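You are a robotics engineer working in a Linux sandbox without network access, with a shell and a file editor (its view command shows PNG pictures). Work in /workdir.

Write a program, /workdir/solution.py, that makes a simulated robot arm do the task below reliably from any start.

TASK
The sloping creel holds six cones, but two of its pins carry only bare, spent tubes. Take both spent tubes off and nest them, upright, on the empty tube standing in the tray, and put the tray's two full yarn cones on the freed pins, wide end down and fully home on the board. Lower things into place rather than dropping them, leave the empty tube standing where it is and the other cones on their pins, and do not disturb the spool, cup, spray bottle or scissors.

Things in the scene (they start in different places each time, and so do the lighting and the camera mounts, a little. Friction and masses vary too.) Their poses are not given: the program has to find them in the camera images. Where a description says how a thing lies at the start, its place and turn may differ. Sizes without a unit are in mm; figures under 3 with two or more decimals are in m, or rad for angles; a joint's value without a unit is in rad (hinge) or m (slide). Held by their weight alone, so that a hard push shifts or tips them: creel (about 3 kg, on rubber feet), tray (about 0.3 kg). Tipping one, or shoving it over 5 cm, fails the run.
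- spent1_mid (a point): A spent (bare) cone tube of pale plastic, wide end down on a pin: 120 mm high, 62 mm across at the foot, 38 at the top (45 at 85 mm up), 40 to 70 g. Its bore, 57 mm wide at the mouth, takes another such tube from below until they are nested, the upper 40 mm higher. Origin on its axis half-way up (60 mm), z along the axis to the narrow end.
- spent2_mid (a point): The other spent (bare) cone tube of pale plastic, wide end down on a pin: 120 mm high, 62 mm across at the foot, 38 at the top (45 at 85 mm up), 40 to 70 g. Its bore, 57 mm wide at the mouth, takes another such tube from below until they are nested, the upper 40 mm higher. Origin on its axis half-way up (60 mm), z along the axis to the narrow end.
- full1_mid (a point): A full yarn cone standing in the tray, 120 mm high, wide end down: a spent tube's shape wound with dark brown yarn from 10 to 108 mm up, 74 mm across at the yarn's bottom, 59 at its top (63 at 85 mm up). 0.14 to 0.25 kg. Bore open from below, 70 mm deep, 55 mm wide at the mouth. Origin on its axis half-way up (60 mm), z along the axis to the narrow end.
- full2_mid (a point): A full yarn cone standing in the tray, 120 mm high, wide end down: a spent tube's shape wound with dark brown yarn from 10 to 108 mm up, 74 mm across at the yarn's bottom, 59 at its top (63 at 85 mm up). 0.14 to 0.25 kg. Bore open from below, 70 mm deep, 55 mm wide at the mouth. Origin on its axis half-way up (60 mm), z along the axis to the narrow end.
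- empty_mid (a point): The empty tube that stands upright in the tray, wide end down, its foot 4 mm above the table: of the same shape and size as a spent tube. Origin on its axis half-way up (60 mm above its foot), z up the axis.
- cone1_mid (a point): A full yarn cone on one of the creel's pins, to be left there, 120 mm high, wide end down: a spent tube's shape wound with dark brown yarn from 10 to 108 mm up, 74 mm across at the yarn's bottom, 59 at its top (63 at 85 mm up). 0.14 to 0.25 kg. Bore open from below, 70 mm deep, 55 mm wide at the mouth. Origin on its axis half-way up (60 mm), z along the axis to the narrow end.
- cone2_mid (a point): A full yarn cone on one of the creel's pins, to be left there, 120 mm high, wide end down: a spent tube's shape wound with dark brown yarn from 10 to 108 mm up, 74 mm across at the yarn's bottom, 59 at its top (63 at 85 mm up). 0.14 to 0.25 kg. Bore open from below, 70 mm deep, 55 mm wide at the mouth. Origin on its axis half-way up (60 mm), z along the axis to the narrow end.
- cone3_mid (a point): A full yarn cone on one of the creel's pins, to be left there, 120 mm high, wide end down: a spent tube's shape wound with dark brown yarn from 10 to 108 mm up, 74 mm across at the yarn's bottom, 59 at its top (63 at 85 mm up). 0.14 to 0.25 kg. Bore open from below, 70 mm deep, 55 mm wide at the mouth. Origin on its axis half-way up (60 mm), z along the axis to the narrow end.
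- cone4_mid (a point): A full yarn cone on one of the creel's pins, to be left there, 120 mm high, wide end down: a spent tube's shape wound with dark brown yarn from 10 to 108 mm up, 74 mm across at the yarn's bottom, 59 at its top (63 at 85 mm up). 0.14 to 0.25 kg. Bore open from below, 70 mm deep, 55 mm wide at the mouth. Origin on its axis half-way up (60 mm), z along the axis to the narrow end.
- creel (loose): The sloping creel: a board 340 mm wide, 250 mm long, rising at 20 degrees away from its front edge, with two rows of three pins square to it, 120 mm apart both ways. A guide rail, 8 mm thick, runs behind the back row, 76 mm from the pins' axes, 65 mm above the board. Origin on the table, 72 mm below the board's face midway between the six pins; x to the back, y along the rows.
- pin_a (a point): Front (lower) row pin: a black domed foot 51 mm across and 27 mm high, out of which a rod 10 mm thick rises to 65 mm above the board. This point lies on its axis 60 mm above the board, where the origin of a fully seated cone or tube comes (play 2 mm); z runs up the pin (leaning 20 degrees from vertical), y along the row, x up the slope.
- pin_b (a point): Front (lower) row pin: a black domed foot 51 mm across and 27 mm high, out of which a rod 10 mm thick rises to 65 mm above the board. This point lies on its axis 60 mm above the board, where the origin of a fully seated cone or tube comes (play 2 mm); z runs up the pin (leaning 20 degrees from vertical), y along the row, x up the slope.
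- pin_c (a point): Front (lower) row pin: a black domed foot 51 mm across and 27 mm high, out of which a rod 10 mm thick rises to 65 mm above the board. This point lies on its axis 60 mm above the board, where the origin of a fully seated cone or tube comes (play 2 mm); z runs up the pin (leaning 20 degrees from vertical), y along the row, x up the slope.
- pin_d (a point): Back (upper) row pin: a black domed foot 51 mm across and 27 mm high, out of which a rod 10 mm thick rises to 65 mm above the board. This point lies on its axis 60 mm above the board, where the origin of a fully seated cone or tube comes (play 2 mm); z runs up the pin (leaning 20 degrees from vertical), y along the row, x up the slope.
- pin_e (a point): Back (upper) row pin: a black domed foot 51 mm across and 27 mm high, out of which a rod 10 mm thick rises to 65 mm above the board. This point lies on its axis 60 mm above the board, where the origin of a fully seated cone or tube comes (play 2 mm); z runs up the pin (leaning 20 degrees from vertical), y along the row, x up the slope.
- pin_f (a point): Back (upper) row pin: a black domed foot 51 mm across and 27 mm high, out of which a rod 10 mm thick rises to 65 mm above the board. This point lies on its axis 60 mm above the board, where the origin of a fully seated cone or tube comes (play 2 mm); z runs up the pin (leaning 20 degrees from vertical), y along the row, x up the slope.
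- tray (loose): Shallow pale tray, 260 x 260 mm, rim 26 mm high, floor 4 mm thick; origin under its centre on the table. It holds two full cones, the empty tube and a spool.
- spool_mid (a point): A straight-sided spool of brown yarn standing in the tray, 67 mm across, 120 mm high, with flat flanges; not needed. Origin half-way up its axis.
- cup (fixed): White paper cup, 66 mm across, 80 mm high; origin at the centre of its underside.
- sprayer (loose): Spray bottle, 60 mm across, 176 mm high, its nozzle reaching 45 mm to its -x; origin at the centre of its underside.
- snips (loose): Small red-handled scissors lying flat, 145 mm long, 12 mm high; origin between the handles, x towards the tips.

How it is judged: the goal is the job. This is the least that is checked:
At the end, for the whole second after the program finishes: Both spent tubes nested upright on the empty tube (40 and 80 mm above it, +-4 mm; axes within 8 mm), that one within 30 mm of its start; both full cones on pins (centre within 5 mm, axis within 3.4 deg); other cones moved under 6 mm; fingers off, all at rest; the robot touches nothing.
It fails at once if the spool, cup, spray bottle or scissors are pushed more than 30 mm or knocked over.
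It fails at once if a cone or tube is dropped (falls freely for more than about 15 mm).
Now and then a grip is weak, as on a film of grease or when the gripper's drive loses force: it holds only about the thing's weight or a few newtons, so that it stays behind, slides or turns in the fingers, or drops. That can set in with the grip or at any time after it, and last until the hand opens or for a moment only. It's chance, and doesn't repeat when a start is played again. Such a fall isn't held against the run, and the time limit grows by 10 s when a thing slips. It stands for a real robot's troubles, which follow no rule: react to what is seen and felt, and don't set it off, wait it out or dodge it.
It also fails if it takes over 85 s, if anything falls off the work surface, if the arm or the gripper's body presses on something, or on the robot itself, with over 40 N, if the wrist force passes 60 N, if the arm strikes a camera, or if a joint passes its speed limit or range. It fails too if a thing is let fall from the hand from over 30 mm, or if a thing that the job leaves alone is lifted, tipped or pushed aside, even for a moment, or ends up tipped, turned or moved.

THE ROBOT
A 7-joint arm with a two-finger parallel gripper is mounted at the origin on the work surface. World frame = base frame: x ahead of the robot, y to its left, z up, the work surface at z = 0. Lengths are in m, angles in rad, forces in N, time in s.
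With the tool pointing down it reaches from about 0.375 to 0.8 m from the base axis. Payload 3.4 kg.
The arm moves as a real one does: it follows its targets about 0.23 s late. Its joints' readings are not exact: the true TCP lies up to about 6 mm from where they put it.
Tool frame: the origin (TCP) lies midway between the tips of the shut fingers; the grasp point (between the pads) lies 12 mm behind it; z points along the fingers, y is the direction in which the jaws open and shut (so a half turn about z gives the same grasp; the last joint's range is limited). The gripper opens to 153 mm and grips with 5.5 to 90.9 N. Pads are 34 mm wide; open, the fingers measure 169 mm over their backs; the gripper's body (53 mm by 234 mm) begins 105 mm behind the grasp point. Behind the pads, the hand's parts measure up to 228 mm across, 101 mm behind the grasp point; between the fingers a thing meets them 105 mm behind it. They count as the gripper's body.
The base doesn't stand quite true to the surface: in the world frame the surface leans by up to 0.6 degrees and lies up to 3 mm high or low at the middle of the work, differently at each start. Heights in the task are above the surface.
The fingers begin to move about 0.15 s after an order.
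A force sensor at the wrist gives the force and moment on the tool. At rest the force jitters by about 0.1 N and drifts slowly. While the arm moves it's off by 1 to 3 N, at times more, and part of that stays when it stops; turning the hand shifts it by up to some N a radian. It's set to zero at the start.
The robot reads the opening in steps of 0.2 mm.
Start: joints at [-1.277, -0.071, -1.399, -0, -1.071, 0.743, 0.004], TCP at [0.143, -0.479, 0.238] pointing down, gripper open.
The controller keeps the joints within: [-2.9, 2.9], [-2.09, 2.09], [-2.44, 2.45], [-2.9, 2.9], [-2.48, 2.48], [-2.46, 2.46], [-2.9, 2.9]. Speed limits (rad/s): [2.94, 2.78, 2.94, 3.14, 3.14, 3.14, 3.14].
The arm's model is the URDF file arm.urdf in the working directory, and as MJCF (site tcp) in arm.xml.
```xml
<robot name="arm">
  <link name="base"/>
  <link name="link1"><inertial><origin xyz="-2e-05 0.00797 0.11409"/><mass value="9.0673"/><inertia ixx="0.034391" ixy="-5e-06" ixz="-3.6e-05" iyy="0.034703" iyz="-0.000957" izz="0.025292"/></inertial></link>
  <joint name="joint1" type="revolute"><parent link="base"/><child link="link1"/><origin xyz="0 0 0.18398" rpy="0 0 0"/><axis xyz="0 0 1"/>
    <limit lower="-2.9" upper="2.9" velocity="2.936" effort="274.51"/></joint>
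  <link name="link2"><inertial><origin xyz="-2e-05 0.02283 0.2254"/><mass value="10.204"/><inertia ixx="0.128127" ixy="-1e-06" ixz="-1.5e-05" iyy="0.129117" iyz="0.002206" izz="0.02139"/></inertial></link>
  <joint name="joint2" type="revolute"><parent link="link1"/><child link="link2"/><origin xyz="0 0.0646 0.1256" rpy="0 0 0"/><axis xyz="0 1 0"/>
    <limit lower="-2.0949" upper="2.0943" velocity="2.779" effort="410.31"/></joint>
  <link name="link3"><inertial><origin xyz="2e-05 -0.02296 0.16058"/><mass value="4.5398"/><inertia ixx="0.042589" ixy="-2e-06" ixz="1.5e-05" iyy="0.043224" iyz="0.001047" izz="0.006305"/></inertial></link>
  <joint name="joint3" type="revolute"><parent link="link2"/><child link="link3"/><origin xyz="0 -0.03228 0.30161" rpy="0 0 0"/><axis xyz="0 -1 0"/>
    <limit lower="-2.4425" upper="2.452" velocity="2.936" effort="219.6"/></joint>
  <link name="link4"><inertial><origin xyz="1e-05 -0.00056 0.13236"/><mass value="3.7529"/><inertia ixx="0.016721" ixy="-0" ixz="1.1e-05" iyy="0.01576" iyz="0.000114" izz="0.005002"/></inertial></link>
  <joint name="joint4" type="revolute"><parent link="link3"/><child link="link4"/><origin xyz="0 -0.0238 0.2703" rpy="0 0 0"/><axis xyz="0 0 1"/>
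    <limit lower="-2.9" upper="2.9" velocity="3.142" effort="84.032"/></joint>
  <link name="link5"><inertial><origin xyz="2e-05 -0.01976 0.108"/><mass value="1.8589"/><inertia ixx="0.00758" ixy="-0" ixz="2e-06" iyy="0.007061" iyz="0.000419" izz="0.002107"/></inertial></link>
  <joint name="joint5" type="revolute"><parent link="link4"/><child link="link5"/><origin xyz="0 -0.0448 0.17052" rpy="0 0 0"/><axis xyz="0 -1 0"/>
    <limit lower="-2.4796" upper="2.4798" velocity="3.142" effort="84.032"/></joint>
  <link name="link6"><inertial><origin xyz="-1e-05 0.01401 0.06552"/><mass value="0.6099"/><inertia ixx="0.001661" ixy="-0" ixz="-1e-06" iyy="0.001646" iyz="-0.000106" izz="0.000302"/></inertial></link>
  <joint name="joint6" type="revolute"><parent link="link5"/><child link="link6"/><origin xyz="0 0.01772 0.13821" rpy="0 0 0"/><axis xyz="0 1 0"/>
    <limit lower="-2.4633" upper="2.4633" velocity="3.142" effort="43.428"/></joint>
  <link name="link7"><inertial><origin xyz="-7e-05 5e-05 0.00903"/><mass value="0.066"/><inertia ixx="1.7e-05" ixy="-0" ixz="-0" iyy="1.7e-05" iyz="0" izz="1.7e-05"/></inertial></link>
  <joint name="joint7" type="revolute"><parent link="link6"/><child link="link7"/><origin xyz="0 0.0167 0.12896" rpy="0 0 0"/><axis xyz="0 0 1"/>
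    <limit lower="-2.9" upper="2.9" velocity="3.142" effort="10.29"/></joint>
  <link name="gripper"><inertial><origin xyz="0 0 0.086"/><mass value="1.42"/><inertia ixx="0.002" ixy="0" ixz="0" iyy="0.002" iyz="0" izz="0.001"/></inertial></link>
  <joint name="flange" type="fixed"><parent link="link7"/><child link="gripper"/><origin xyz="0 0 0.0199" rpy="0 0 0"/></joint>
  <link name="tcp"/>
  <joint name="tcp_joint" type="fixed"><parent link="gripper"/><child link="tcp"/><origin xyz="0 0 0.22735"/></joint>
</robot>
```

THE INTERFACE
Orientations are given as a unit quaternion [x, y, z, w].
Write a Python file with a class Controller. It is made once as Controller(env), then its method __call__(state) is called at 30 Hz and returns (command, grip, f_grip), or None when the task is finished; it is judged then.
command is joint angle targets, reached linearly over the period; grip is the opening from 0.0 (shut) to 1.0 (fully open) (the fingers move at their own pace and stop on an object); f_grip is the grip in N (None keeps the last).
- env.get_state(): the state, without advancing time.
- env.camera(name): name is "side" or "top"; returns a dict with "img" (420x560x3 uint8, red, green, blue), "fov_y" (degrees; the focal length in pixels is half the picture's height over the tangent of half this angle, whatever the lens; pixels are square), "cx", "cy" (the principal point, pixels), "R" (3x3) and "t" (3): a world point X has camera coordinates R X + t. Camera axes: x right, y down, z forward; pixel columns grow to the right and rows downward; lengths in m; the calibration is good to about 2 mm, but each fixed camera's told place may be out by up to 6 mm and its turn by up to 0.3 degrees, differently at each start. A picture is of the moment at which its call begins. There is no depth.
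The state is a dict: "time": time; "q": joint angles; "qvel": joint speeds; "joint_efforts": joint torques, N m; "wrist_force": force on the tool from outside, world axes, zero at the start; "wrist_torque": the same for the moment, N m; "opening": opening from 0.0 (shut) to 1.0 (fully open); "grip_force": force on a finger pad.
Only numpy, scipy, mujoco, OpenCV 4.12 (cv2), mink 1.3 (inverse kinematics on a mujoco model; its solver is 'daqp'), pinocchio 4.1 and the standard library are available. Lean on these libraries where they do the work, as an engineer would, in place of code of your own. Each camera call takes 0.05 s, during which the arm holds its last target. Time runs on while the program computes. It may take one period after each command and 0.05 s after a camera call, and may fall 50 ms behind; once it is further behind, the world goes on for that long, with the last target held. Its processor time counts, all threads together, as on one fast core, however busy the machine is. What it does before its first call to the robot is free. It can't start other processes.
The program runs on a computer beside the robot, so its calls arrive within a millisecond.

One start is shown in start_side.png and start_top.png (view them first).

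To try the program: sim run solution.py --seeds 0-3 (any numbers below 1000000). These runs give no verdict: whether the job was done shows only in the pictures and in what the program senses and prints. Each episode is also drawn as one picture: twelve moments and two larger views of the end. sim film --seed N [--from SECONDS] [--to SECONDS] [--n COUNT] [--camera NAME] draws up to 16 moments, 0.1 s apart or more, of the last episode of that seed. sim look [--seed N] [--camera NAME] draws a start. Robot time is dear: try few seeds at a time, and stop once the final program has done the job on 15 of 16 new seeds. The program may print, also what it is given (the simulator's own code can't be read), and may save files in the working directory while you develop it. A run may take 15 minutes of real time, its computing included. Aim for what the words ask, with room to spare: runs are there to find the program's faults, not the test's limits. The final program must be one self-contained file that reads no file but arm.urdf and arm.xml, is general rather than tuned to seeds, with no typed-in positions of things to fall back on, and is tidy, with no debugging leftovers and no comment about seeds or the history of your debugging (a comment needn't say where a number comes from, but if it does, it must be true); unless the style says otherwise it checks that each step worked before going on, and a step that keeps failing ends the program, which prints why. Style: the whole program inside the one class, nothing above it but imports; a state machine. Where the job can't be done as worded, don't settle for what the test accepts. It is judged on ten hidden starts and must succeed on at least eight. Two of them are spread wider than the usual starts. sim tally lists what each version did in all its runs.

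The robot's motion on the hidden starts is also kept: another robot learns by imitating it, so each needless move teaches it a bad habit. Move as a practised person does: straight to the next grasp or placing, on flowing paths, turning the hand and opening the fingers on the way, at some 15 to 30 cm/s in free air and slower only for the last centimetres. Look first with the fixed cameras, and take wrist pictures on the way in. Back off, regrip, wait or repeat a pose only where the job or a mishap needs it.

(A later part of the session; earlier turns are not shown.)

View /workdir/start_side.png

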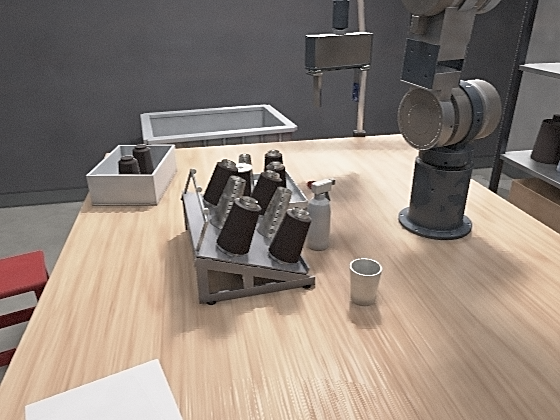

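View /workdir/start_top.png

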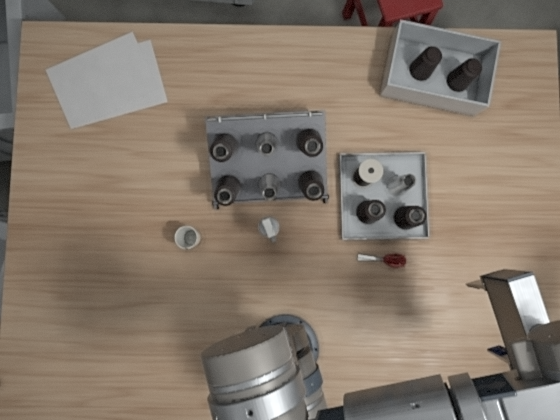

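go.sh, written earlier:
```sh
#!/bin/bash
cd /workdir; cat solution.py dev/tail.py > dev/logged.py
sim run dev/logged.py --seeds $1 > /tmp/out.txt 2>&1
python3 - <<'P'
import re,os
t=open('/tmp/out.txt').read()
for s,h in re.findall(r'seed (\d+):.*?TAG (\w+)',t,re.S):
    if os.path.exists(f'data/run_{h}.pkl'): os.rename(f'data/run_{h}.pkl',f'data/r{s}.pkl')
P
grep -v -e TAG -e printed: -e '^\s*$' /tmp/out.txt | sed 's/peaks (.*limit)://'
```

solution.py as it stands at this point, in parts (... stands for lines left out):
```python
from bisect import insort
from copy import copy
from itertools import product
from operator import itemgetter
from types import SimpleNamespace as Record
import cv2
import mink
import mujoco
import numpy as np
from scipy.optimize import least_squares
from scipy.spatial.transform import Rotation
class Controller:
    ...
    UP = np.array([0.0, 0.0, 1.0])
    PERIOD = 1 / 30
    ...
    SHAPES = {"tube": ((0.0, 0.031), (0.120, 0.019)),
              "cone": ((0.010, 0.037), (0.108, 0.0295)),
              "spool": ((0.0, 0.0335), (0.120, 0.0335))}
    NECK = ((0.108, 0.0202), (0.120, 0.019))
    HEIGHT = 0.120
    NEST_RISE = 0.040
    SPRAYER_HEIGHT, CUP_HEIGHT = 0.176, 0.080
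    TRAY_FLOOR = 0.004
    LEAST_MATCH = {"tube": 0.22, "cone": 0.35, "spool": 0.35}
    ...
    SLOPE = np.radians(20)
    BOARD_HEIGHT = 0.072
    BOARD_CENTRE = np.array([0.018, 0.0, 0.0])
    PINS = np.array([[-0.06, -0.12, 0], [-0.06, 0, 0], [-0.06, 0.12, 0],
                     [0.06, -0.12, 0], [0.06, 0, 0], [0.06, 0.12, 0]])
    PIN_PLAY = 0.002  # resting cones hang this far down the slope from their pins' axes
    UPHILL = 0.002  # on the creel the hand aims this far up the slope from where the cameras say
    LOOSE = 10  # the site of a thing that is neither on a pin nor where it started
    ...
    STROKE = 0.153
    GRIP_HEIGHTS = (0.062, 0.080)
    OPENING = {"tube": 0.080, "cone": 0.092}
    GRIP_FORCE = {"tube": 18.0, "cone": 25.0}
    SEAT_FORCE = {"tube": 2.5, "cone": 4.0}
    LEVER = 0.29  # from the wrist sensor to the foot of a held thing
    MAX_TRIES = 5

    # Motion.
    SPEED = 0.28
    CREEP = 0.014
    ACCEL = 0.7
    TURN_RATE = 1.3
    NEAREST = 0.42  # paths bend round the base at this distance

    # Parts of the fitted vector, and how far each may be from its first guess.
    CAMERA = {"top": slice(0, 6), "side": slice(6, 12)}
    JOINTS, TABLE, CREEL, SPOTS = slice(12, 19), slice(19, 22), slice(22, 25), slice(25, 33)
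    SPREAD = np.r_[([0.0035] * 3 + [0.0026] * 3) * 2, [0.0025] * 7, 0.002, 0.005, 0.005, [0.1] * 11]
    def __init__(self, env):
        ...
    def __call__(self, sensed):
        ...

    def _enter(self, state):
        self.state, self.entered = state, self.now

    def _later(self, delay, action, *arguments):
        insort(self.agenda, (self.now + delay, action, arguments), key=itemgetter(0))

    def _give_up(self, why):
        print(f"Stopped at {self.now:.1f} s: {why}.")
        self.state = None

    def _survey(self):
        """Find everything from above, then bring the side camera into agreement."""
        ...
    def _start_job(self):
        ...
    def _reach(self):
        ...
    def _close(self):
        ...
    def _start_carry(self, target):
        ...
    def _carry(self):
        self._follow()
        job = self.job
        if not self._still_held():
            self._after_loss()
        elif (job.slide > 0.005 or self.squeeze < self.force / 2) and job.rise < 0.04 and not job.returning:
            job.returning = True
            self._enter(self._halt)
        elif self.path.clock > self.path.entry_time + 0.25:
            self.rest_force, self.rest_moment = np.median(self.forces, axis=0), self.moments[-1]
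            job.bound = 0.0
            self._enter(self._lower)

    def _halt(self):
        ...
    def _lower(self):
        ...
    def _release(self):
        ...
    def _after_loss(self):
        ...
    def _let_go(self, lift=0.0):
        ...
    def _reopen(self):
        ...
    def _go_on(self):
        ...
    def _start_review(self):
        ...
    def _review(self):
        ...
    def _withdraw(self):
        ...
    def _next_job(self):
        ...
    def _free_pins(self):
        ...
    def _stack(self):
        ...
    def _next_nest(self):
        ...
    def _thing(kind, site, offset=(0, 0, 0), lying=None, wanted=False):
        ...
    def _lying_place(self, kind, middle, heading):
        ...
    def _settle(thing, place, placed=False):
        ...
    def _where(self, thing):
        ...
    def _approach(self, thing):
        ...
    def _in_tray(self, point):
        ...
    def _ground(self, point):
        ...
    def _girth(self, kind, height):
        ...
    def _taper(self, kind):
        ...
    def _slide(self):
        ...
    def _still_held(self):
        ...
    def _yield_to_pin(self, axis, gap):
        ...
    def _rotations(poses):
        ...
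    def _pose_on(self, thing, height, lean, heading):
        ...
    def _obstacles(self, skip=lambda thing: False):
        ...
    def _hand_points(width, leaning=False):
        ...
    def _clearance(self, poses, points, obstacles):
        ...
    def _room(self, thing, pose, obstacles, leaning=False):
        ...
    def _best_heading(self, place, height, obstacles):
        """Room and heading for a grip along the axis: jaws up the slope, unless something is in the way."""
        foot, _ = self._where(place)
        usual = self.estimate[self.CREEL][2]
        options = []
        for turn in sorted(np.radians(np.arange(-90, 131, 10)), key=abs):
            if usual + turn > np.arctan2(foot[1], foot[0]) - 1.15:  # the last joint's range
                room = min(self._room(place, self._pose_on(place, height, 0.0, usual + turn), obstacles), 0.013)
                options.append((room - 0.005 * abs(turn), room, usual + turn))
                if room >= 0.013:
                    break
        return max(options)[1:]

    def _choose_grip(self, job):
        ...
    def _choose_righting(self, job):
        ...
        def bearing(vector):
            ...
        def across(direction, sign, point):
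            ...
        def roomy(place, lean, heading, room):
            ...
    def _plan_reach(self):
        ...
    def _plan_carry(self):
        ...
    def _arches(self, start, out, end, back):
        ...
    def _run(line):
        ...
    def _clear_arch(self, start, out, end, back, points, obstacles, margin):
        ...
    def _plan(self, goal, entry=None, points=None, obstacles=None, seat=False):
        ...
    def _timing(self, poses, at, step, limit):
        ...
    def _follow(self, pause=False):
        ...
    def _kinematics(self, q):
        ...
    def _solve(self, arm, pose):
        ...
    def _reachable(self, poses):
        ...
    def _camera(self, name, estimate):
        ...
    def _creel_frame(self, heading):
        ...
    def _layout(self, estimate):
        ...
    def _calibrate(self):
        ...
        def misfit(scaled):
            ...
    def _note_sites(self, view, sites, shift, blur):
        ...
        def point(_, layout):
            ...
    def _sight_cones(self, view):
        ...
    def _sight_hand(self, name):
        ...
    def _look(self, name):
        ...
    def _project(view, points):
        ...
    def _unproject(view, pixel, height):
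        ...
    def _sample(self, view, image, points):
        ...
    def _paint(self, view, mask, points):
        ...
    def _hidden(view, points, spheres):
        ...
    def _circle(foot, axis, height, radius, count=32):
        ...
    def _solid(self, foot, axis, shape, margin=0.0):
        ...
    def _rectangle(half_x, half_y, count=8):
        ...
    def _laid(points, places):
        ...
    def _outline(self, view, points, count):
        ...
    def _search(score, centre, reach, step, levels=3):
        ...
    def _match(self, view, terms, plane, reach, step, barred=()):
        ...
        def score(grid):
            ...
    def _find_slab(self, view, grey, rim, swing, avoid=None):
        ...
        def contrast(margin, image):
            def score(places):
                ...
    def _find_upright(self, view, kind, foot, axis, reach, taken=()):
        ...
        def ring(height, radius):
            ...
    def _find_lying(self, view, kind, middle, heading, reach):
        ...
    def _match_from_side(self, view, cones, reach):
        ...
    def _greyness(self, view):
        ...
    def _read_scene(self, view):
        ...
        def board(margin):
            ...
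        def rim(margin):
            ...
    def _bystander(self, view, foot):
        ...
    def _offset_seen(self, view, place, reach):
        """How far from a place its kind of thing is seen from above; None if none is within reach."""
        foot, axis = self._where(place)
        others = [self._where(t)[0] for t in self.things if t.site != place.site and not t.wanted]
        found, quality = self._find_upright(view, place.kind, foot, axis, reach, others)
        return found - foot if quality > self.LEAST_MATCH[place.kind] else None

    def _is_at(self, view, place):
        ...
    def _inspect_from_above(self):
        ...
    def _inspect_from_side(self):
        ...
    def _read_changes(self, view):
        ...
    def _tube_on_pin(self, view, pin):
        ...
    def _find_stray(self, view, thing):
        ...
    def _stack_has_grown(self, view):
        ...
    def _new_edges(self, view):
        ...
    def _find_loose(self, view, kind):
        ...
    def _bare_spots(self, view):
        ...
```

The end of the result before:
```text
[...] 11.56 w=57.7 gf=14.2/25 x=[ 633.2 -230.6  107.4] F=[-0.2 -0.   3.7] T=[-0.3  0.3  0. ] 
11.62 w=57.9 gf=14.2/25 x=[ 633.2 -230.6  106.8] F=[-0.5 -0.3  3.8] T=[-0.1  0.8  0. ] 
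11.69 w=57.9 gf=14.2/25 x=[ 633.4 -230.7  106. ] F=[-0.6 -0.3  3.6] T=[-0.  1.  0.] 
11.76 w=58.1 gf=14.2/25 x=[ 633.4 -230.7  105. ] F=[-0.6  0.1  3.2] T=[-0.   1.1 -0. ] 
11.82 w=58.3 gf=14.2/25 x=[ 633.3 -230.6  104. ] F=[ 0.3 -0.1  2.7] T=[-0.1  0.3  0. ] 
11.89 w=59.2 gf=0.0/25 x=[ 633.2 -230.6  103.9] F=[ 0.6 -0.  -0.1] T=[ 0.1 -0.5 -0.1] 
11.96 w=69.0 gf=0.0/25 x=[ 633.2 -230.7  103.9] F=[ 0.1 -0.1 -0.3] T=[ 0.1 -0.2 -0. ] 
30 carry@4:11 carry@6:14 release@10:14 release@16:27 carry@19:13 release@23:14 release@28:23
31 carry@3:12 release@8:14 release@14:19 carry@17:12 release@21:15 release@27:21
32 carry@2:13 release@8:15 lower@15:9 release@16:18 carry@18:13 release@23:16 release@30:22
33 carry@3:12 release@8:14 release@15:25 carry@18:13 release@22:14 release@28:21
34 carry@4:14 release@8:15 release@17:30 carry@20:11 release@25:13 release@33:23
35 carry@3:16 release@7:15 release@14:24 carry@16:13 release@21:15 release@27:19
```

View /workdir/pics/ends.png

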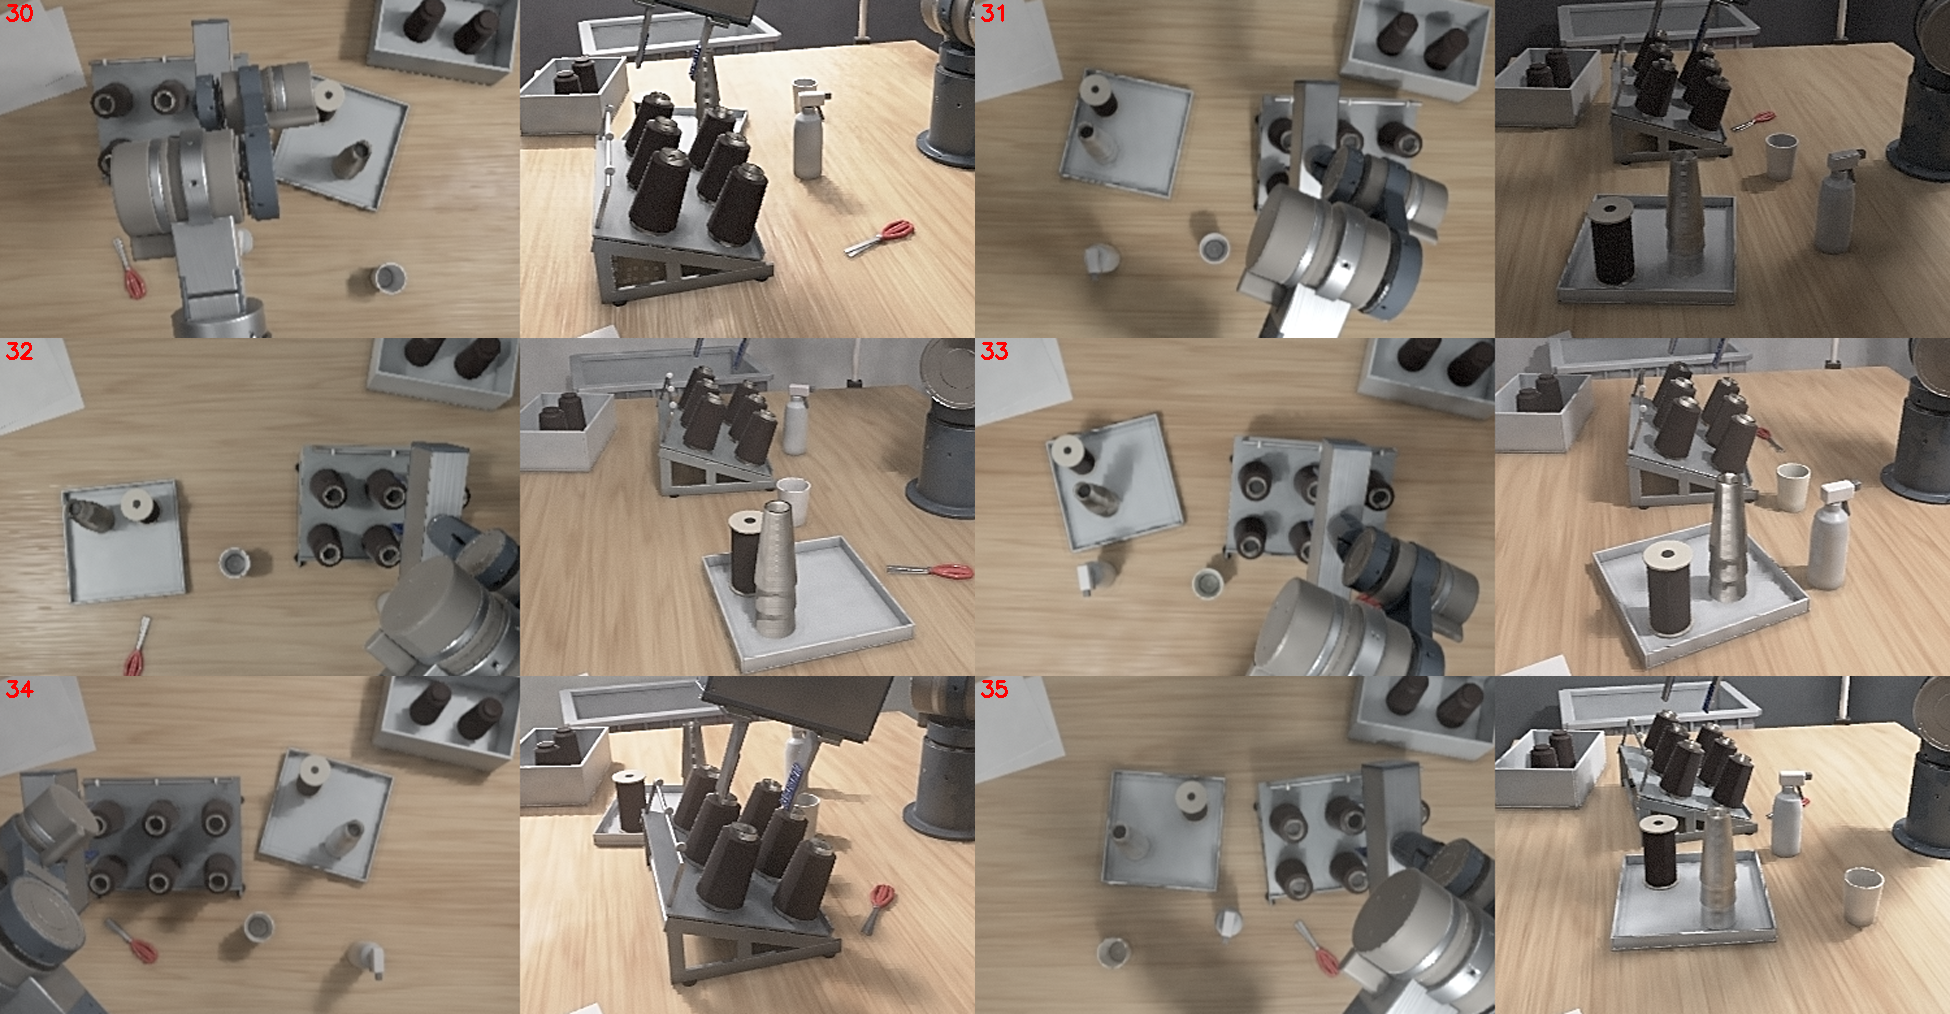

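```bash
cd /workdir/dev && python3 - <<'P'
import pickle,numpy as np
for s in list(range(0,11))+list(range(20,28))+list(range(30,36)):
    D=pickle.load(open(f'../data/r{s}.pkl','rb')); L=D['log']; t=np.array([l[0]['time'] for l in L]); g=np.array([l[0]['grip_force']/l[1][2] for l in L])
    M=D['marks']+[(99,'')]; print(s,' '.join(f"{g[(t>=a)&(t<min(b,a+.9))].min():.2f}/{g[(t>=a)&(t<b)].min():.2f}" for (a,n),(b,_) in zip(M,M[1:]) if n=='carry'))
P
```

```text
0 0.99/0.99 0.99/0.99 0.49/0.49 0.99/0.99
1 0.99/0.99 0.99/0.99 0.99/0.99 0.99/0.99
2 0.99/0.97 0.99/0.99 0.73/0.73 0.99/0.99
3 0.91/0.91 1.00/1.00 0.99/0.99 0.99/0.99
4 0.99/0.99 0.99/0.99 0.99/0.99 0.99/0.99
5 0.99/0.99 0.00/0.00
6 0.99/0.99 1.00/1.00 0.17/0.17 0.99/0.99
7 0.99/0.99 1.00/1.00 0.99/0.99 1.00/1.00
8 0.99/0.99 1.00/1.00 0.99/0.99 1.00/1.00
9 0.99/0.99 1.00/1.00 1.00/1.00 1.00/1.00
10 0.99/0.99 0.99/0.99 0.99/0.99 1.00/1.00
20 0.99/0.99 1.00/1.00 0.99/0.99 1.00/1.00
21 0.99/0.99 1.00/1.00 0.99/0.99 1.00/1.00
22 0.99/0.99 1.00/1.00 0.99/0.99 1.00/1.00 1.00/1.00 1.00/1.00
23 0.99/0.99 0.99/0.99 0.99/0.99 0.61/0.61 1.00/1.00
24 0.99/0.99 1.00/1.00 0.99/0.99 1.00/1.00
25 0.99/0.99 1.00/1.00 0.98/0.98 0.99/0.99
26 0.99/0.99 1.00/1.00 0.99/0.99 1.00/1.00
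27 0.99/0.99 0.99/0.99 0.99/0.99 1.00/1.00
30 1.01/1.01 0.99/0.99 1.00/1.00 0.99/0.99 1.00/1.00
31 0.99/0.99 1.00/1.00 0.99/0.99 1.00/1.00
32 0.99/0.99 1.00/1.00 0.99/0.99 1.00/1.00
33 0.99/0.99 1.00/1.00 0.99/0.99 1.00/1.00
34 0.99/0.99 0.57/0.57 0.57/0.57 1.00/1.00 0.99/0.99 0.64/0.64 1.00/1.00
35 0.99/0.99 1.00/1.00 0.99/0.99 1.00/1.00
```

```bash
cd /workdir && python3 - <<'P'
s=open('solution.py').read()
def R(a,b):
    global s
    assert s.count(a)==1,(s.count(a),a); s=s.replace(a,b)
R('self.squeeze < self.force / 2','self.squeeze < 0.7 * self.force')
R('CREEP = 0.014','CREEP = 0.012')
R('''        foot, _ = self._where(place)
        usual = self.estimate[self.CREEL][2]
''','''        foot, axis = self._where(place)
        already_there = np.linalg.norm(np.cross(self.pose[:3] - foot, axis)) < 0.02
        usual = self.pose[5] if already_there else self.estimate[self.CREEL][2]
''')
open('solution.py','w').write(s)
P
dev/go.sh 36-37 "dict(n=[1,3],u=(.1,1.))"; sed -n 125,460p solution.py
```

```text
seed 36: ran (40.57 s, 0.12 s of it while the program computed)
   {'wrist_N': 15.27, 'joint_speed': 0.34}
    m(4,0.62) m(5,0.48) m(5,0.78) m(2,0.63) 4.4 tube@1 w=48.7 grip=64.7 hd=-1 m(3,0.82) gap=1.6 slide=0.0 hd=-1
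     11.2 cone@8 w=65.5 grip=63.4 hd=-1 INJECT 11.6 u=0.17 at [ 410. -139.   70.] [halt 11.8] 12.2 cone@8 w=65.3 grip=63.4 hd=-1 [reopen 12.5] [review 13.2] see(spool@6,0.0,0.79) see(cone@7,0.0,0.78) see(cone@8,3.7,0.70) see(tube@9,1.9,0.67) see(spool@6,0.0,0.79) see(cone@7,0.0,0.78) see(cone@8,0.6,0.70) see(tube@9,2.2,0.67) 19.2 cone@8 w=65.5 grip=63.7 hd=-1 gap=-1.6 slide=0.0 hd=-1
     see(cone@1,0.6,0.56) see(tube@9,1.9,0.67) 25.9 tube@5 w=48.7 grip=63.7 hd=-1 gap=2.2 slide=0.0 hd=-1
     see(cone@1,1.3,0.61) 33.1 cone@7 w=64.2 grip=63.7 hd=-1 gap=-2.0 slide=0.0 hd=-1
     see(cone@1,1.3,0.58) see(tube@9,1.8,0.66) side([ 3.   0.1 -1.7],0.66) [done 39.1]
seed 37: ran (33.49 s, 0.12 s of it while the program computed)
   {'wrist_N': 15.63, 'joint_speed': 0.38}
    m(3,0.71) m(1,0.74) m(5,0.69) m(2,0.63) 3.2 tube@2 w=48.9 grip=63.8 hd=3 m(0,0.72) gap=-1.9 slide=0.0 hd=3
     9.9 cone@7 w=64.4 grip=63.5 hd=3 [halt 10.0] [reopen 10.4] 11.3 cone@7 w=63.8 grip=62.2 hd=3 gap=4.2 slide=2.7 hd=3
     see(tube@9,2.2,0.74) 16.7 tube@5 w=48.9 grip=63.5 hd=3 gap=-1.8 slide=0.0 hd=3
     23.4 cone@8 w=64.8 grip=63.5 hd=3 INJECT 23.7 u=0.19 at [622.  81.  65.] [halt 23.9] 24.3 cone@8 w=64.8 grip=63.5 hd=3 gap=-5.9 slide=43.7 hd=3
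     27.3 cone@8 w=65.0 grip=63.2 hd=3 gap=0.7 slide=0.0 hd=3
     see(tube@9,2.7,0.74) side([ 1.8 -0.1 -0.6],0.46) [done 32.0]
seed 36 drawn, picture: /workdir/pics/film_60_36.png
seed 37 drawn, picture: /workdir/pics/film_60_37.png
2 run
        print(f"Stopped at {self.now:.1f} s: {why}.")
        self.state = None

    def _survey(self):
        """Find everything from above, then bring the side camera into agreement."""
        self.first_view = self._look("top")
        problem = self._read_scene(self.first_view)
        if problem:
            return self._give_up(problem)
        self._sight_cones(self._look("side"))
        self._calibrate()
        self._start_job()
        if self.state is not None:
            span = self.path.times[-1]
            for delay, name in ((0.8, "top"), (0.35 * span + 0.6, "top"), (span - 0.6, "side")):
                self._later(delay, self._sight_hand, name)

    def _start_job(self):
        """Set off for the next thing, or withdraw when none is left."""
        self.job = job = self._next_job()
        if job is None:
            end = self.pose + np.r_[0.11 * self.exit.axis, 0, 0, 0]
            self._plan(lambda: end)
            return self._enter(self._withdraw)
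        job.thing.tries += 1
        if job.thing.tries > self.MAX_TRIES:
            return self._give_up(f"a {job.thing.kind} is still not in place after {self.MAX_TRIES} tries")
        if not self._plan_reach():
            return self._give_up(f"a {job.thing.kind} is where the hand cannot get at it")
        self._enter(self._reach)

    def _reach(self):
        self._follow()
        if self.path.clock >= self.path.exit_time:
            self.opening = self.OPENING[self.job.thing.kind]
            if np.linalg.norm(self.forces[-1]) > 15:
                self.pose[:3] = self.tcp
                self.exit = Record(axis=self._approach(self.job.thing), length=0.06)
                return self._start_review()
        if self.path.clock >= self.path.times[-1] + 0.1:
            self.opening, self.force = 0.0, self.GRIP_FORCE[self.job.thing.kind]
            if any(t.placed and not t.seen for t in self.things):
                self._later(0.1, self._inspect_from_above)
            else:
                self._later(0.15, self._sight_hand, "side")
            self._enter(self._close)

    def _close(self):
        """Wait for the fingers to stop, and check by their opening that they have the thing."""
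        self._follow()
        job, waited = self.job, self.now - self.entered
        if waited < 0.3 or (self.closing > 0.0005 and waited < 1.5):
            return None
        if self.doubt or abs(self.width - self._girth(job.thing.kind, job.grip)) > 0.009:
            self.doubt, self.exit.length = True, 0.065
            return self._let_go()
        job.grip = (self.tcp - self._pose_on(job.thing, 0.0, job.lean, job.heading)[:3]) @ self._where(job.thing)[1]
        job.width, job.start = self.width, self.tcp.copy()
        if job.thing.site < 6:
            self.pose[:3] += self.PIN_PLAY * self.layout.creel[:, 0]
        self._start_carry(job.target)
        if not any(t.placed for t in self.things):
            self._later(self.path.entry_time - 0.5, self._sight_hand, "side")

    def _start_carry(self, target):
        self.job.target = target
        if not self._plan_carry():
            return self._give_up(f"there is no clear way to set the {target.kind} down")
        self._enter(self._carry)

    def _carry(self):
        self._follow()
        job = self.job
        if not self._still_held():
            self._after_loss()
        elif (job.slide > 0.005 or self.squeeze < 0.7 * self.force) and job.rise < 0.04 and not job.returning:
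            job.returning = True
            self._enter(self._halt)
        elif self.path.clock > self.path.entry_time + 0.25:
            self.rest_force, self.rest_moment = np.median(self.forces, axis=0), self.moments[-1]
            job.bound = 0.0
            self._enter(self._lower)

    def _halt(self):
        """The grip gives way as the thing is lifted: stop, then set it back to grip it afresh."""
        job = self.job
        if not self._still_held():
            self._after_loss()
        elif self.now - self.entered > 0.35:
            self.exit.length = 0.0
            if job.rise < 0.007:
                self._let_go()
            else:
                self._start_carry(job.origin)

    def _lower(self):
        """Go down until the seat pushes back, or the fingers slide down the thing's taper."""
        job = self.job
        if not self._still_held():
            return self._after_loss()
        axis = self._approach(job.target)
        gap = (self.tcp - self.path.goal()[:3]) @ axis
        push = (np.mean(self.forces[-2:], axis=0) - self.rest_force) @ axis
        wedged = job.slide - self._slide()
        near = gap < (0.02 if job.lean else 0.006)
        stopped = (push > self.SEAT_FORCE[job.thing.kind] or wedged > 0.005) if near else (push > 8 or wedged > 0.015)
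        sideways = self._yield_to_pin(axis, gap)
        binding = stopped and sideways > (push / 2 if near else 1.0) and job.bound < 1.0
        self._follow(pause=binding)
        if binding:
            job.bound += self.dt
            return None
        if stopped:
            self.pose[:3] += ((self.tcp - self.pose[:3]) @ axis + 0.0005) * axis
            if gap < (0.025 if job.lean or job.returning else 0.011):
                self.doubt = bool(self.doubt or job.lean or abs(gap) > 0.012 + job.slide / 2)
                self.opening = self.width + 0.024
                return self._enter(self._release)
        elif self.path.clock < self.path.times[-1] + 0.4:
            return None
        if job.returning:
            return self._give_up(f"the {job.thing.kind} will neither go into place nor back where it was")
        job.returning = self.doubt = True
        self.exit = Record(axis=axis, length=max(0.02, self.path.entry - gap))
        self._start_carry(job.origin)

    def _release(self):
        job = self.job
        if self.width > self.opening - 0.022:
            self._settle(job.thing, job.target, placed=not (job.returning or job.lean))
            self.exit = Record(axis=self._approach(job.thing), length=self.HEIGHT - job.grip + 0.005)
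            self._go_on()
        elif self.now - self.entered > 1.5:
            self._give_up("the fingers do not open")

    def _after_loss(self):
        """The fingers are empty: regrip a thing that stayed behind, look for one that fell."""
        job = self.job
        self.doubt = bool(job.lean or job.lift > 0.012)
        self.lost_at = self.tcp.copy()
        self.exit = Record(axis=self._approach(job.thing), length=0.0)
        if self.state == self._lower:
            self.pose[:3] = self.tcp
            self.exit = Record(axis=self._approach(job.target), length=0.04)
        self._let_go(lift=0.02)

    def _let_go(self, lift=0.0):
        """Open the fingers; if they may have shut on top of a thing, lift them off it first."""
        end = self.pose + np.r_[lift * self.exit.axis, 0, 0, 0]
        self._plan(lambda: end)
        self._enter(self._reopen)

    def _reopen(self):
        self._follow()
        late = self.path.clock - 0.7 * self.path.times[-1]
        if late > 0:
            self.opening = self.OPENING[self.job.thing.kind]
        if late > 0.25 and self.width > self.opening - 0.025:
            self._go_on()
        elif late > 2.0:
            self._give_up("the fingers do not open")

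    def _go_on(self):
        if self.doubt:
            self._start_review()
        else:
            self._start_job()

    def _start_review(self):
        """Take the arm out of the top camera's sight of the work."""
        self.reviews += 1
        if self.reviews > self.MAX_TRIES:
            return self._give_up("things keep going astray")
        self.agenda.clear()
        self.calibrating = self.doubt = False
        self.last_feet = np.inf
        bearing = np.copysign(1.3, self.tcp[1])
        end = np.r_[0.48 * np.cos(bearing), 0.48 * np.sin(bearing), 0.28, 0, 0, max(0.0, bearing)]
        self._plan(lambda: end, Record(axis=self.UP, length=0.0), self._hand_points(self.opening, True),
                   self._obstacles())
        self._enter(self._review)

    def _review(self):
        """Once nothing rolls any more, find everything again and carry on from there."""
        self._follow()
        if self.path.clock < self.path.times[-1] + 0.3 or self.now - self.entered < 0.4:
            return None
        self.last_view, self.entered = self._look("top"), self.now
        problem = self._read_changes(self.last_view)
        feet = np.array([self._where(thing)[0] for thing in self.things])
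        moving, self.last_feet = abs(feet - self.last_feet).max() > 0.002, feet
        if (problem or moving) and self.path.clock < self.path.times[-1] + 5.0:
            return None
        if problem:
            return self._give_up(problem)
        if all(t.placed for t in self.things if t.wanted):
            return self._enter(None)
        self.exit = Record(axis=np.zeros(3), length=0.0)
        self._start_job()

    def _withdraw(self):
        """Back off the last cone and check the result in both cameras."""
        self._follow()
        if self.path.clock > self.path.times[-1] + 0.2:
            self._inspect_from_above()
            self._inspect_from_side()
            if self.doubt:
                self.exit.length = 0.0
                self._start_review()
            else:
                self._enter(None)

    # ----------------------------------------------------------------- the job

    def _next_job(self):
        """Strays first; else alternate between creel and tray, so that the hand never crosses empty."""
        waiting = [t for t in self.things if t.wanted and not t.placed]
        if not waiting:
            return None
        tubes, cones = ([t for t in waiting if t.kind == kind] for kind in ("tube", "cone"))
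        pins = [t.site for t in cones if t.site < 6] + self._free_pins()
        stack = self._where(self.empty)[0]
        if pins and cones and not any(t.site == self.LOOSE for t in tubes):
            # The cone nearer the stack goes first, while the stack is still low.
            thing = min(cones, key=lambda t: (6 <= t.site < self.LOOSE, t.site == self.LOOSE,
                                              np.linalg.norm((self._where(t)[0] - stack) * [0.7, 1, 1])))
            target = self._thing("cone", pins[0], self.PIN_PLAY * self.layout.creel[:, 0])
        else:
            thing = min(tubes, key=lambda t: (t.site != self.LOOSE, np.linalg.norm(self._where(t)[0] - self.tcp)))
            target = self._next_nest()
        return Record(thing=thing, target=target, origin=copy(thing), lean=0.0,
                      slide=0.0, rise=0.0, lift=0.0, returning=False)

    def _free_pins(self):
        return [pin for pin in range(6) if not any(t.site == pin for t in self.things)]

    def _stack(self):
        return sorted((t for t in self.things if t.site == self.empty.site), key=lambda t: t.offset[2])

    def _next_nest(self):
        return self._thing("tube", self.empty.site, self._stack()[-1].offset + self.NEST_RISE * self.UP)

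    @staticmethod
    def _thing(kind, site, offset=(0, 0, 0), lying=None, wanted=False):
        """A thing, or a place for one; lying is the axis of a thing that has fallen over."""
        return Record(kind=kind, site=site, offset=np.array(offset, float), lying=lying,
                      wanted=wanted, placed=False, seen=False, tries=0)

    def _lying_place(self, kind, middle, heading):
        dip = np.arctan(self._taper(kind) / 2)
        axis = np.array([np.cos(heading) * np.cos(dip), np.sin(heading) * np.cos(dip), -np.sin(dip)])
        middle = self._ground(middle) + self._girth(kind, self.HEIGHT / 2) / 2 * self.UP
        return self._thing(kind, self.LOOSE, middle - self.HEIGHT / 2 * axis, lying=axis)

    @staticmethod
    def _settle(thing, place, placed=False):
        thing.site, thing.lying, thing.placed = place.site, place.lying, placed
        thing.offset = place.offset if place.site >= 6 else np.zeros(3)

    def _where(self, thing):
        """Foot and axis of a thing, in the world frame."""
        axis = self.layout.axes[thing.site] if thing.lying is None else thing.lying
        return self.layout.feet[thing.site] + thing.offset, axis

    def _approach(self, thing):
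        """The side from which a thing is reached: along its axis, or from above if it lies."""
        return self.layout.axes[thing.site]

    def _in_tray(self, point):
        return cv2.pointPolygonTest(self.rim[:, :2].astype(np.float32), tuple(point[:2]), False) > 0

    def _ground(self, point):
        """The point on the table, or on the tray's floor, below a point."""
        normal, floor = self.layout.axes[6], self.layout.feet[6]
        return point - ((point - floor) @ normal + (0.0 if self._in_tray(point) else self.TRAY_FLOOR)) * normal

    def _girth(self, kind, height):
        (h0, r0), (h1, r1) = self.SHAPES[kind]
        return 2 * (r0 + (r1 - r0) * (height - h0) / (h1 - h0))

    def _taper(self, kind):
        return self._girth(kind, 0.0) - self._girth(kind, 1.0)

    def _slide(self):
        """How far the tapered thing has slid out of the fingers, told by their opening."""
        job = self.job
        if job.lean:
            return 0.0  # a lying thing rolls in the fingers, which changes their opening too
        end = self.SHAPES[job.thing.kind][1][0] + 0.004
        return min((job.width - self.width) / self._taper(job.thing.kind), end - job.grip, job.rise)

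    def _still_held(self):
        """Keep track of how far the hand has risen, the thing has slid, and it has left its seat."""
        job = self.job
        if self.width < self._girth("tube", self.HEIGHT) - 0.004:
            return False
        job.rise = max(job.rise, (self.tcp - job.start) @ self._approach(job.origin))
        if job.rise < 0.002:
            job.width = self.width  # the thing is still bedding in between the pads
        job.slide = max(job.slide, self._slide())
        if self.width > self._girth(job.thing.kind, self.HEIGHT):
            job.lift = max(job.lift, job.rise - job.slide)
        return True

    def _yield_to_pin(self, axis, gap):
        """Let the pin's domed foot steer the held thing; return the sideways force, told by the wrist moment."""
        target = self.job.target
        if gap > 0.03:
            self.rest_moment = np.median(self.moments, axis=0)
        force = np.cross(axis, self.moments[-1] - self.rest_moment) / self.LEVER
        size = np.linalg.norm(force)
        if target.site >= 6 or size < 0.6:
            return 0.0
        offset = target.offset + force / size * min(0.008, 0.004 * size) * self.dt
        target.offset = offset * min(1.0, 0.009 / np.linalg.norm(offset))
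        return size

    # ------------------------------------------------------------------- grips

    @staticmethod
    def _rotations(poses):
        poses = np.atleast_2d(poses)
        c, s, o = np.cos(poses[:, 5]), np.sin(poses[:, 5]), np.zeros(len(poses))
        down = np.stack([-s, c, o, c, s, o, o, o, o - 1], axis=1).reshape(-1, 3, 3)
        return Rotation.from_rotvec(np.c_[poses[:, 3:5], o]).as_matrix() @ down

    def _pose_on(self, thing, height, lean, heading):
        """The hand's pose for a grip at a height on a thing, the fingers leaning off the thing's axis."""
        foot, axis = self._where(thing)
        if thing.site < 6:
            foot = foot + self.UPHILL * self.layout.creel[:, 0]
        back = cv2.Rodrigues(lean * np.array([np.cos(heading), np.sin(heading), 0.0]))[0] @ axis
        tilt = np.array([-back[1], back[0]]) / np.sinc(np.arccos(min(back[2], 1.0)) / np.pi)
        return np.r_[foot + height * axis - (0.006 if lean else 0.0) * back, tilt, heading]

    def _obstacles(self, skip=lambda thing: False):
```

```bash
cd /workdir && python3 - <<'P'
s=open('solution.py').read()
def R(a,b):
    global s
    assert s.count(a)==1,(s.count(a),a); s=s.replace(a,b)
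R('''    def _give_up(self, why):''','''    def _finish(self):
        grips = sum(thing.tries for thing in self.things)
        print(f"Done at {self.now:.1f} s, with {grips} grips and {self.reviews} reviews.")
        self.state = None

    def _give_up(self, why):''')
R('return self._enter(None)','return self._finish()')
R('                self._enter(None)','                self._finish()')
R('''        """Go down until the seat pushes back, or the fingers slide down the thing's taper."""
''','''        """Go down until the seat pushes back, or the fingers slide down the thing's taper.

        While the thing binds on the side of a pin's foot, the hand only gives way sideways.
        """
''')
R('job.bound = 0.0','job.binding_time = 0.0'); R('job.bound < 1.0','job.binding_time < 1.0'); R('job.bound +=','job.binding_time +=')
open('solution.py','w').write(s)
import ast,re
t=ast.parse(s)
print([type(n).__name__ for n in t.body], max(map(len,s.splitlines())), len(s.splitlines()))
for n in re.findall(r'def (\w+)\(',s)+re.findall(r'^    ([A-Z_]+) =',s,re.M):
    if len(re.findall(r'\b'+n+r'\b',s))<2: print('unused',n)
print(re.findall(r'(?i).*(?:seed|debug|todo).*',s))
P
grep -n '#' solution.py | grep -v -- '-----'; cd dev && python3 fake.py | tail -4; cd ..; sim run solution.py --seeds 100-107
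```

```text
['ImportFrom', 'ImportFrom', 'ImportFrom', 'ImportFrom', 'ImportFrom', 'Import', 'Import', 'Import', 'Import', 'ImportFrom', 'ImportFrom', 'ClassDef'] 119 1182
unused __init__
unused __call__
[]
30:    # Turned shapes, as (height above the foot, radius) at both ends.
41:    # The creel, in the board's frame: up the slope, along the rows, out of the board.
47:    PIN_PLAY = 0.002  # resting cones hang this far down the slope from their pins' axes
48:    UPHILL = 0.002  # on the creel the hand aims this far up the slope from where the cameras say
49:    LOOSE = 10  # the site of a thing that is neither on a pin nor where it started
51:    # The hand.
57:    LEVER = 0.29  # from the wrist sensor to the foot of a held thing
60:    # Motion.
65:    NEAREST = 0.42  # paths bend round the base at this distance
67:    # Parts of the fitted vector, and how far each may be from its first guess.
356:            # The cone nearer the stack goes first, while the stack is still low.
420:            return 0.0  # a lying thing rolls in the fingers, which changes their opening too
431:            job.width = self.width  # the thing is still bedding in between the pads
472:        rows = self.bystanders + [np.r_[0, 0, 0, self.UP, 0.42, 0.12]]  # with the robot's own base
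480:            rows.append(np.r_[side + run * up_slope + height * normal, along, 0.34, radius])  # rail, posts, edge
483:            rows.append(np.r_[under, along, 0.34, under[2]])  # the frame under the board
523:            if usual + turn > np.arctan2(foot[1], foot[0]) - 1.15:  # the last joint's range
764:            return np.r_[scaled, np.sign(errors) * np.sqrt(9 * np.log1p(errors ** 2 / 9))]  # outliers count for little
795:            # The body's face plate is lighter and warmer than the frame round it.
804:            # From above, the far end of the body stands out beside the wrist.
951:            # A tube's bore is dark; its body is warmer than tray and board but greyer than wood.
1036:        # Any other grey blob is the cup or the spray bottle.
Done at 26.3 s, with 4 grips and 0 reviews.
14 T=26.3 len=3.91 zmax=0.30 cpu [0.06 0.1  1.08] ik=0.0 q3=-2.24 q7=2.07 v=1.2 2:62/5 >5 8:80/5 >5 5:62/5 >5 7:62/5 >5
Done at 29.8 s, with 4 grips and 0 reviews.
15 T=29.8 len=4.95 zmax=0.33 cpu [0.09 0.17 0.99] ik=0.0 q3=-2.11 q7=2.31 v=1.2 1:62/-6 >-6 7:62/-6 >-6 5:62/-6 >-6 8:62/-6 >-6
seed 100: ran (30.0 s, 0.27 s of it while the program computed)
  peaks (forces smoothed over 0.04 s; joint_speed as a share of its limit): {'wrist_N': 24.15, 'joint_speed': 0.38}
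  printed:
    Done at 28.6 s, with 4 grips and 0 reviews.
seed 101: ran (31.04 s, 0.14 s of it while the program computed)
  peaks (forces smoothed over 0.04 s; joint_speed as a share of its limit): {'wrist_N': 22.91, 'joint_speed': 0.29}
  printed:
    Done at 29.6 s, with 4 grips and 0 reviews.
seed 102: ran (33.21 s, 0.14 s of it while the program computed)
  peaks (forces smoothed over 0.04 s; joint_speed as a share of its limit): {'wrist_N': 16.16, 'joint_speed': 0.35}
  printed:
    Done at 31.8 s, with 4 grips and 0 reviews.
seed 103: ran (32.79 s, 0.12 s of it while the program computed)
  peaks (forces smoothed over 0.04 s; joint_speed as a share of its limit): {'wrist_N': 14.86, 'joint_speed': 0.38}
  printed:
    Done at 31.4 s, with 4 grips and 0 reviews.
seed 104: ran (33.36 s, 0.23 s of it while the program computed)
  peaks (forces smoothed over 0.04 s; joint_speed as a share of its limit): {'wrist_N': 18.58, 'joint_speed': 0.33}
  printed:
    Done at 32.0 s, with 4 grips and 0 reviews.
seed 105: ran (32.7 s, 0.17 s of it while the program computed)
  peaks (forces smoothed over 0.04 s; joint_speed as a share of its limit): {'wrist_N': 15.06, 'joint_speed': 0.32}
  printed:
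    Done at 31.3 s, with 4 grips and 0 reviews.
seed 106: ran (30.26 s, 0.19 s of it while the program computed)
  peaks (forces smoothed over 0.04 s; joint_speed as a share of its limit): {'wrist_N': 14.89, 'joint_speed': 0.3}
  printed:
    Done at 28.9 s, with 4 grips and 0 reviews.
seed 107: ran (32.53 s, 0.2 s of it while the program computed)
  peaks (forces smoothed over 0.04 s; joint_speed as a share of its limit): {'wrist_N': 13.81, 'joint_speed': 0.34}
  printed:
    Done at 31.1 s, with 4 grips and 0 reviews.
seed 100 drawn, picture: /workdir/pics/film_68_100.png
seed 101 drawn, picture: /workdir/pics/film_68_101.png
seed 102 drawn, picture: /workdir/pics/film_68_102.png
seed 103 drawn, picture: /workdir/pics/film_68_103.png
seed 104 drawn, picture: /workdir/pics/film_68_104.png
seed 105 drawn, picture: /workdir/pics/film_68_105.png
seed 106 drawn, picture: /workdir/pics/film_68_106.png
seed 107 drawn, picture: /workdir/pics/film_68_107.png
8 run
```

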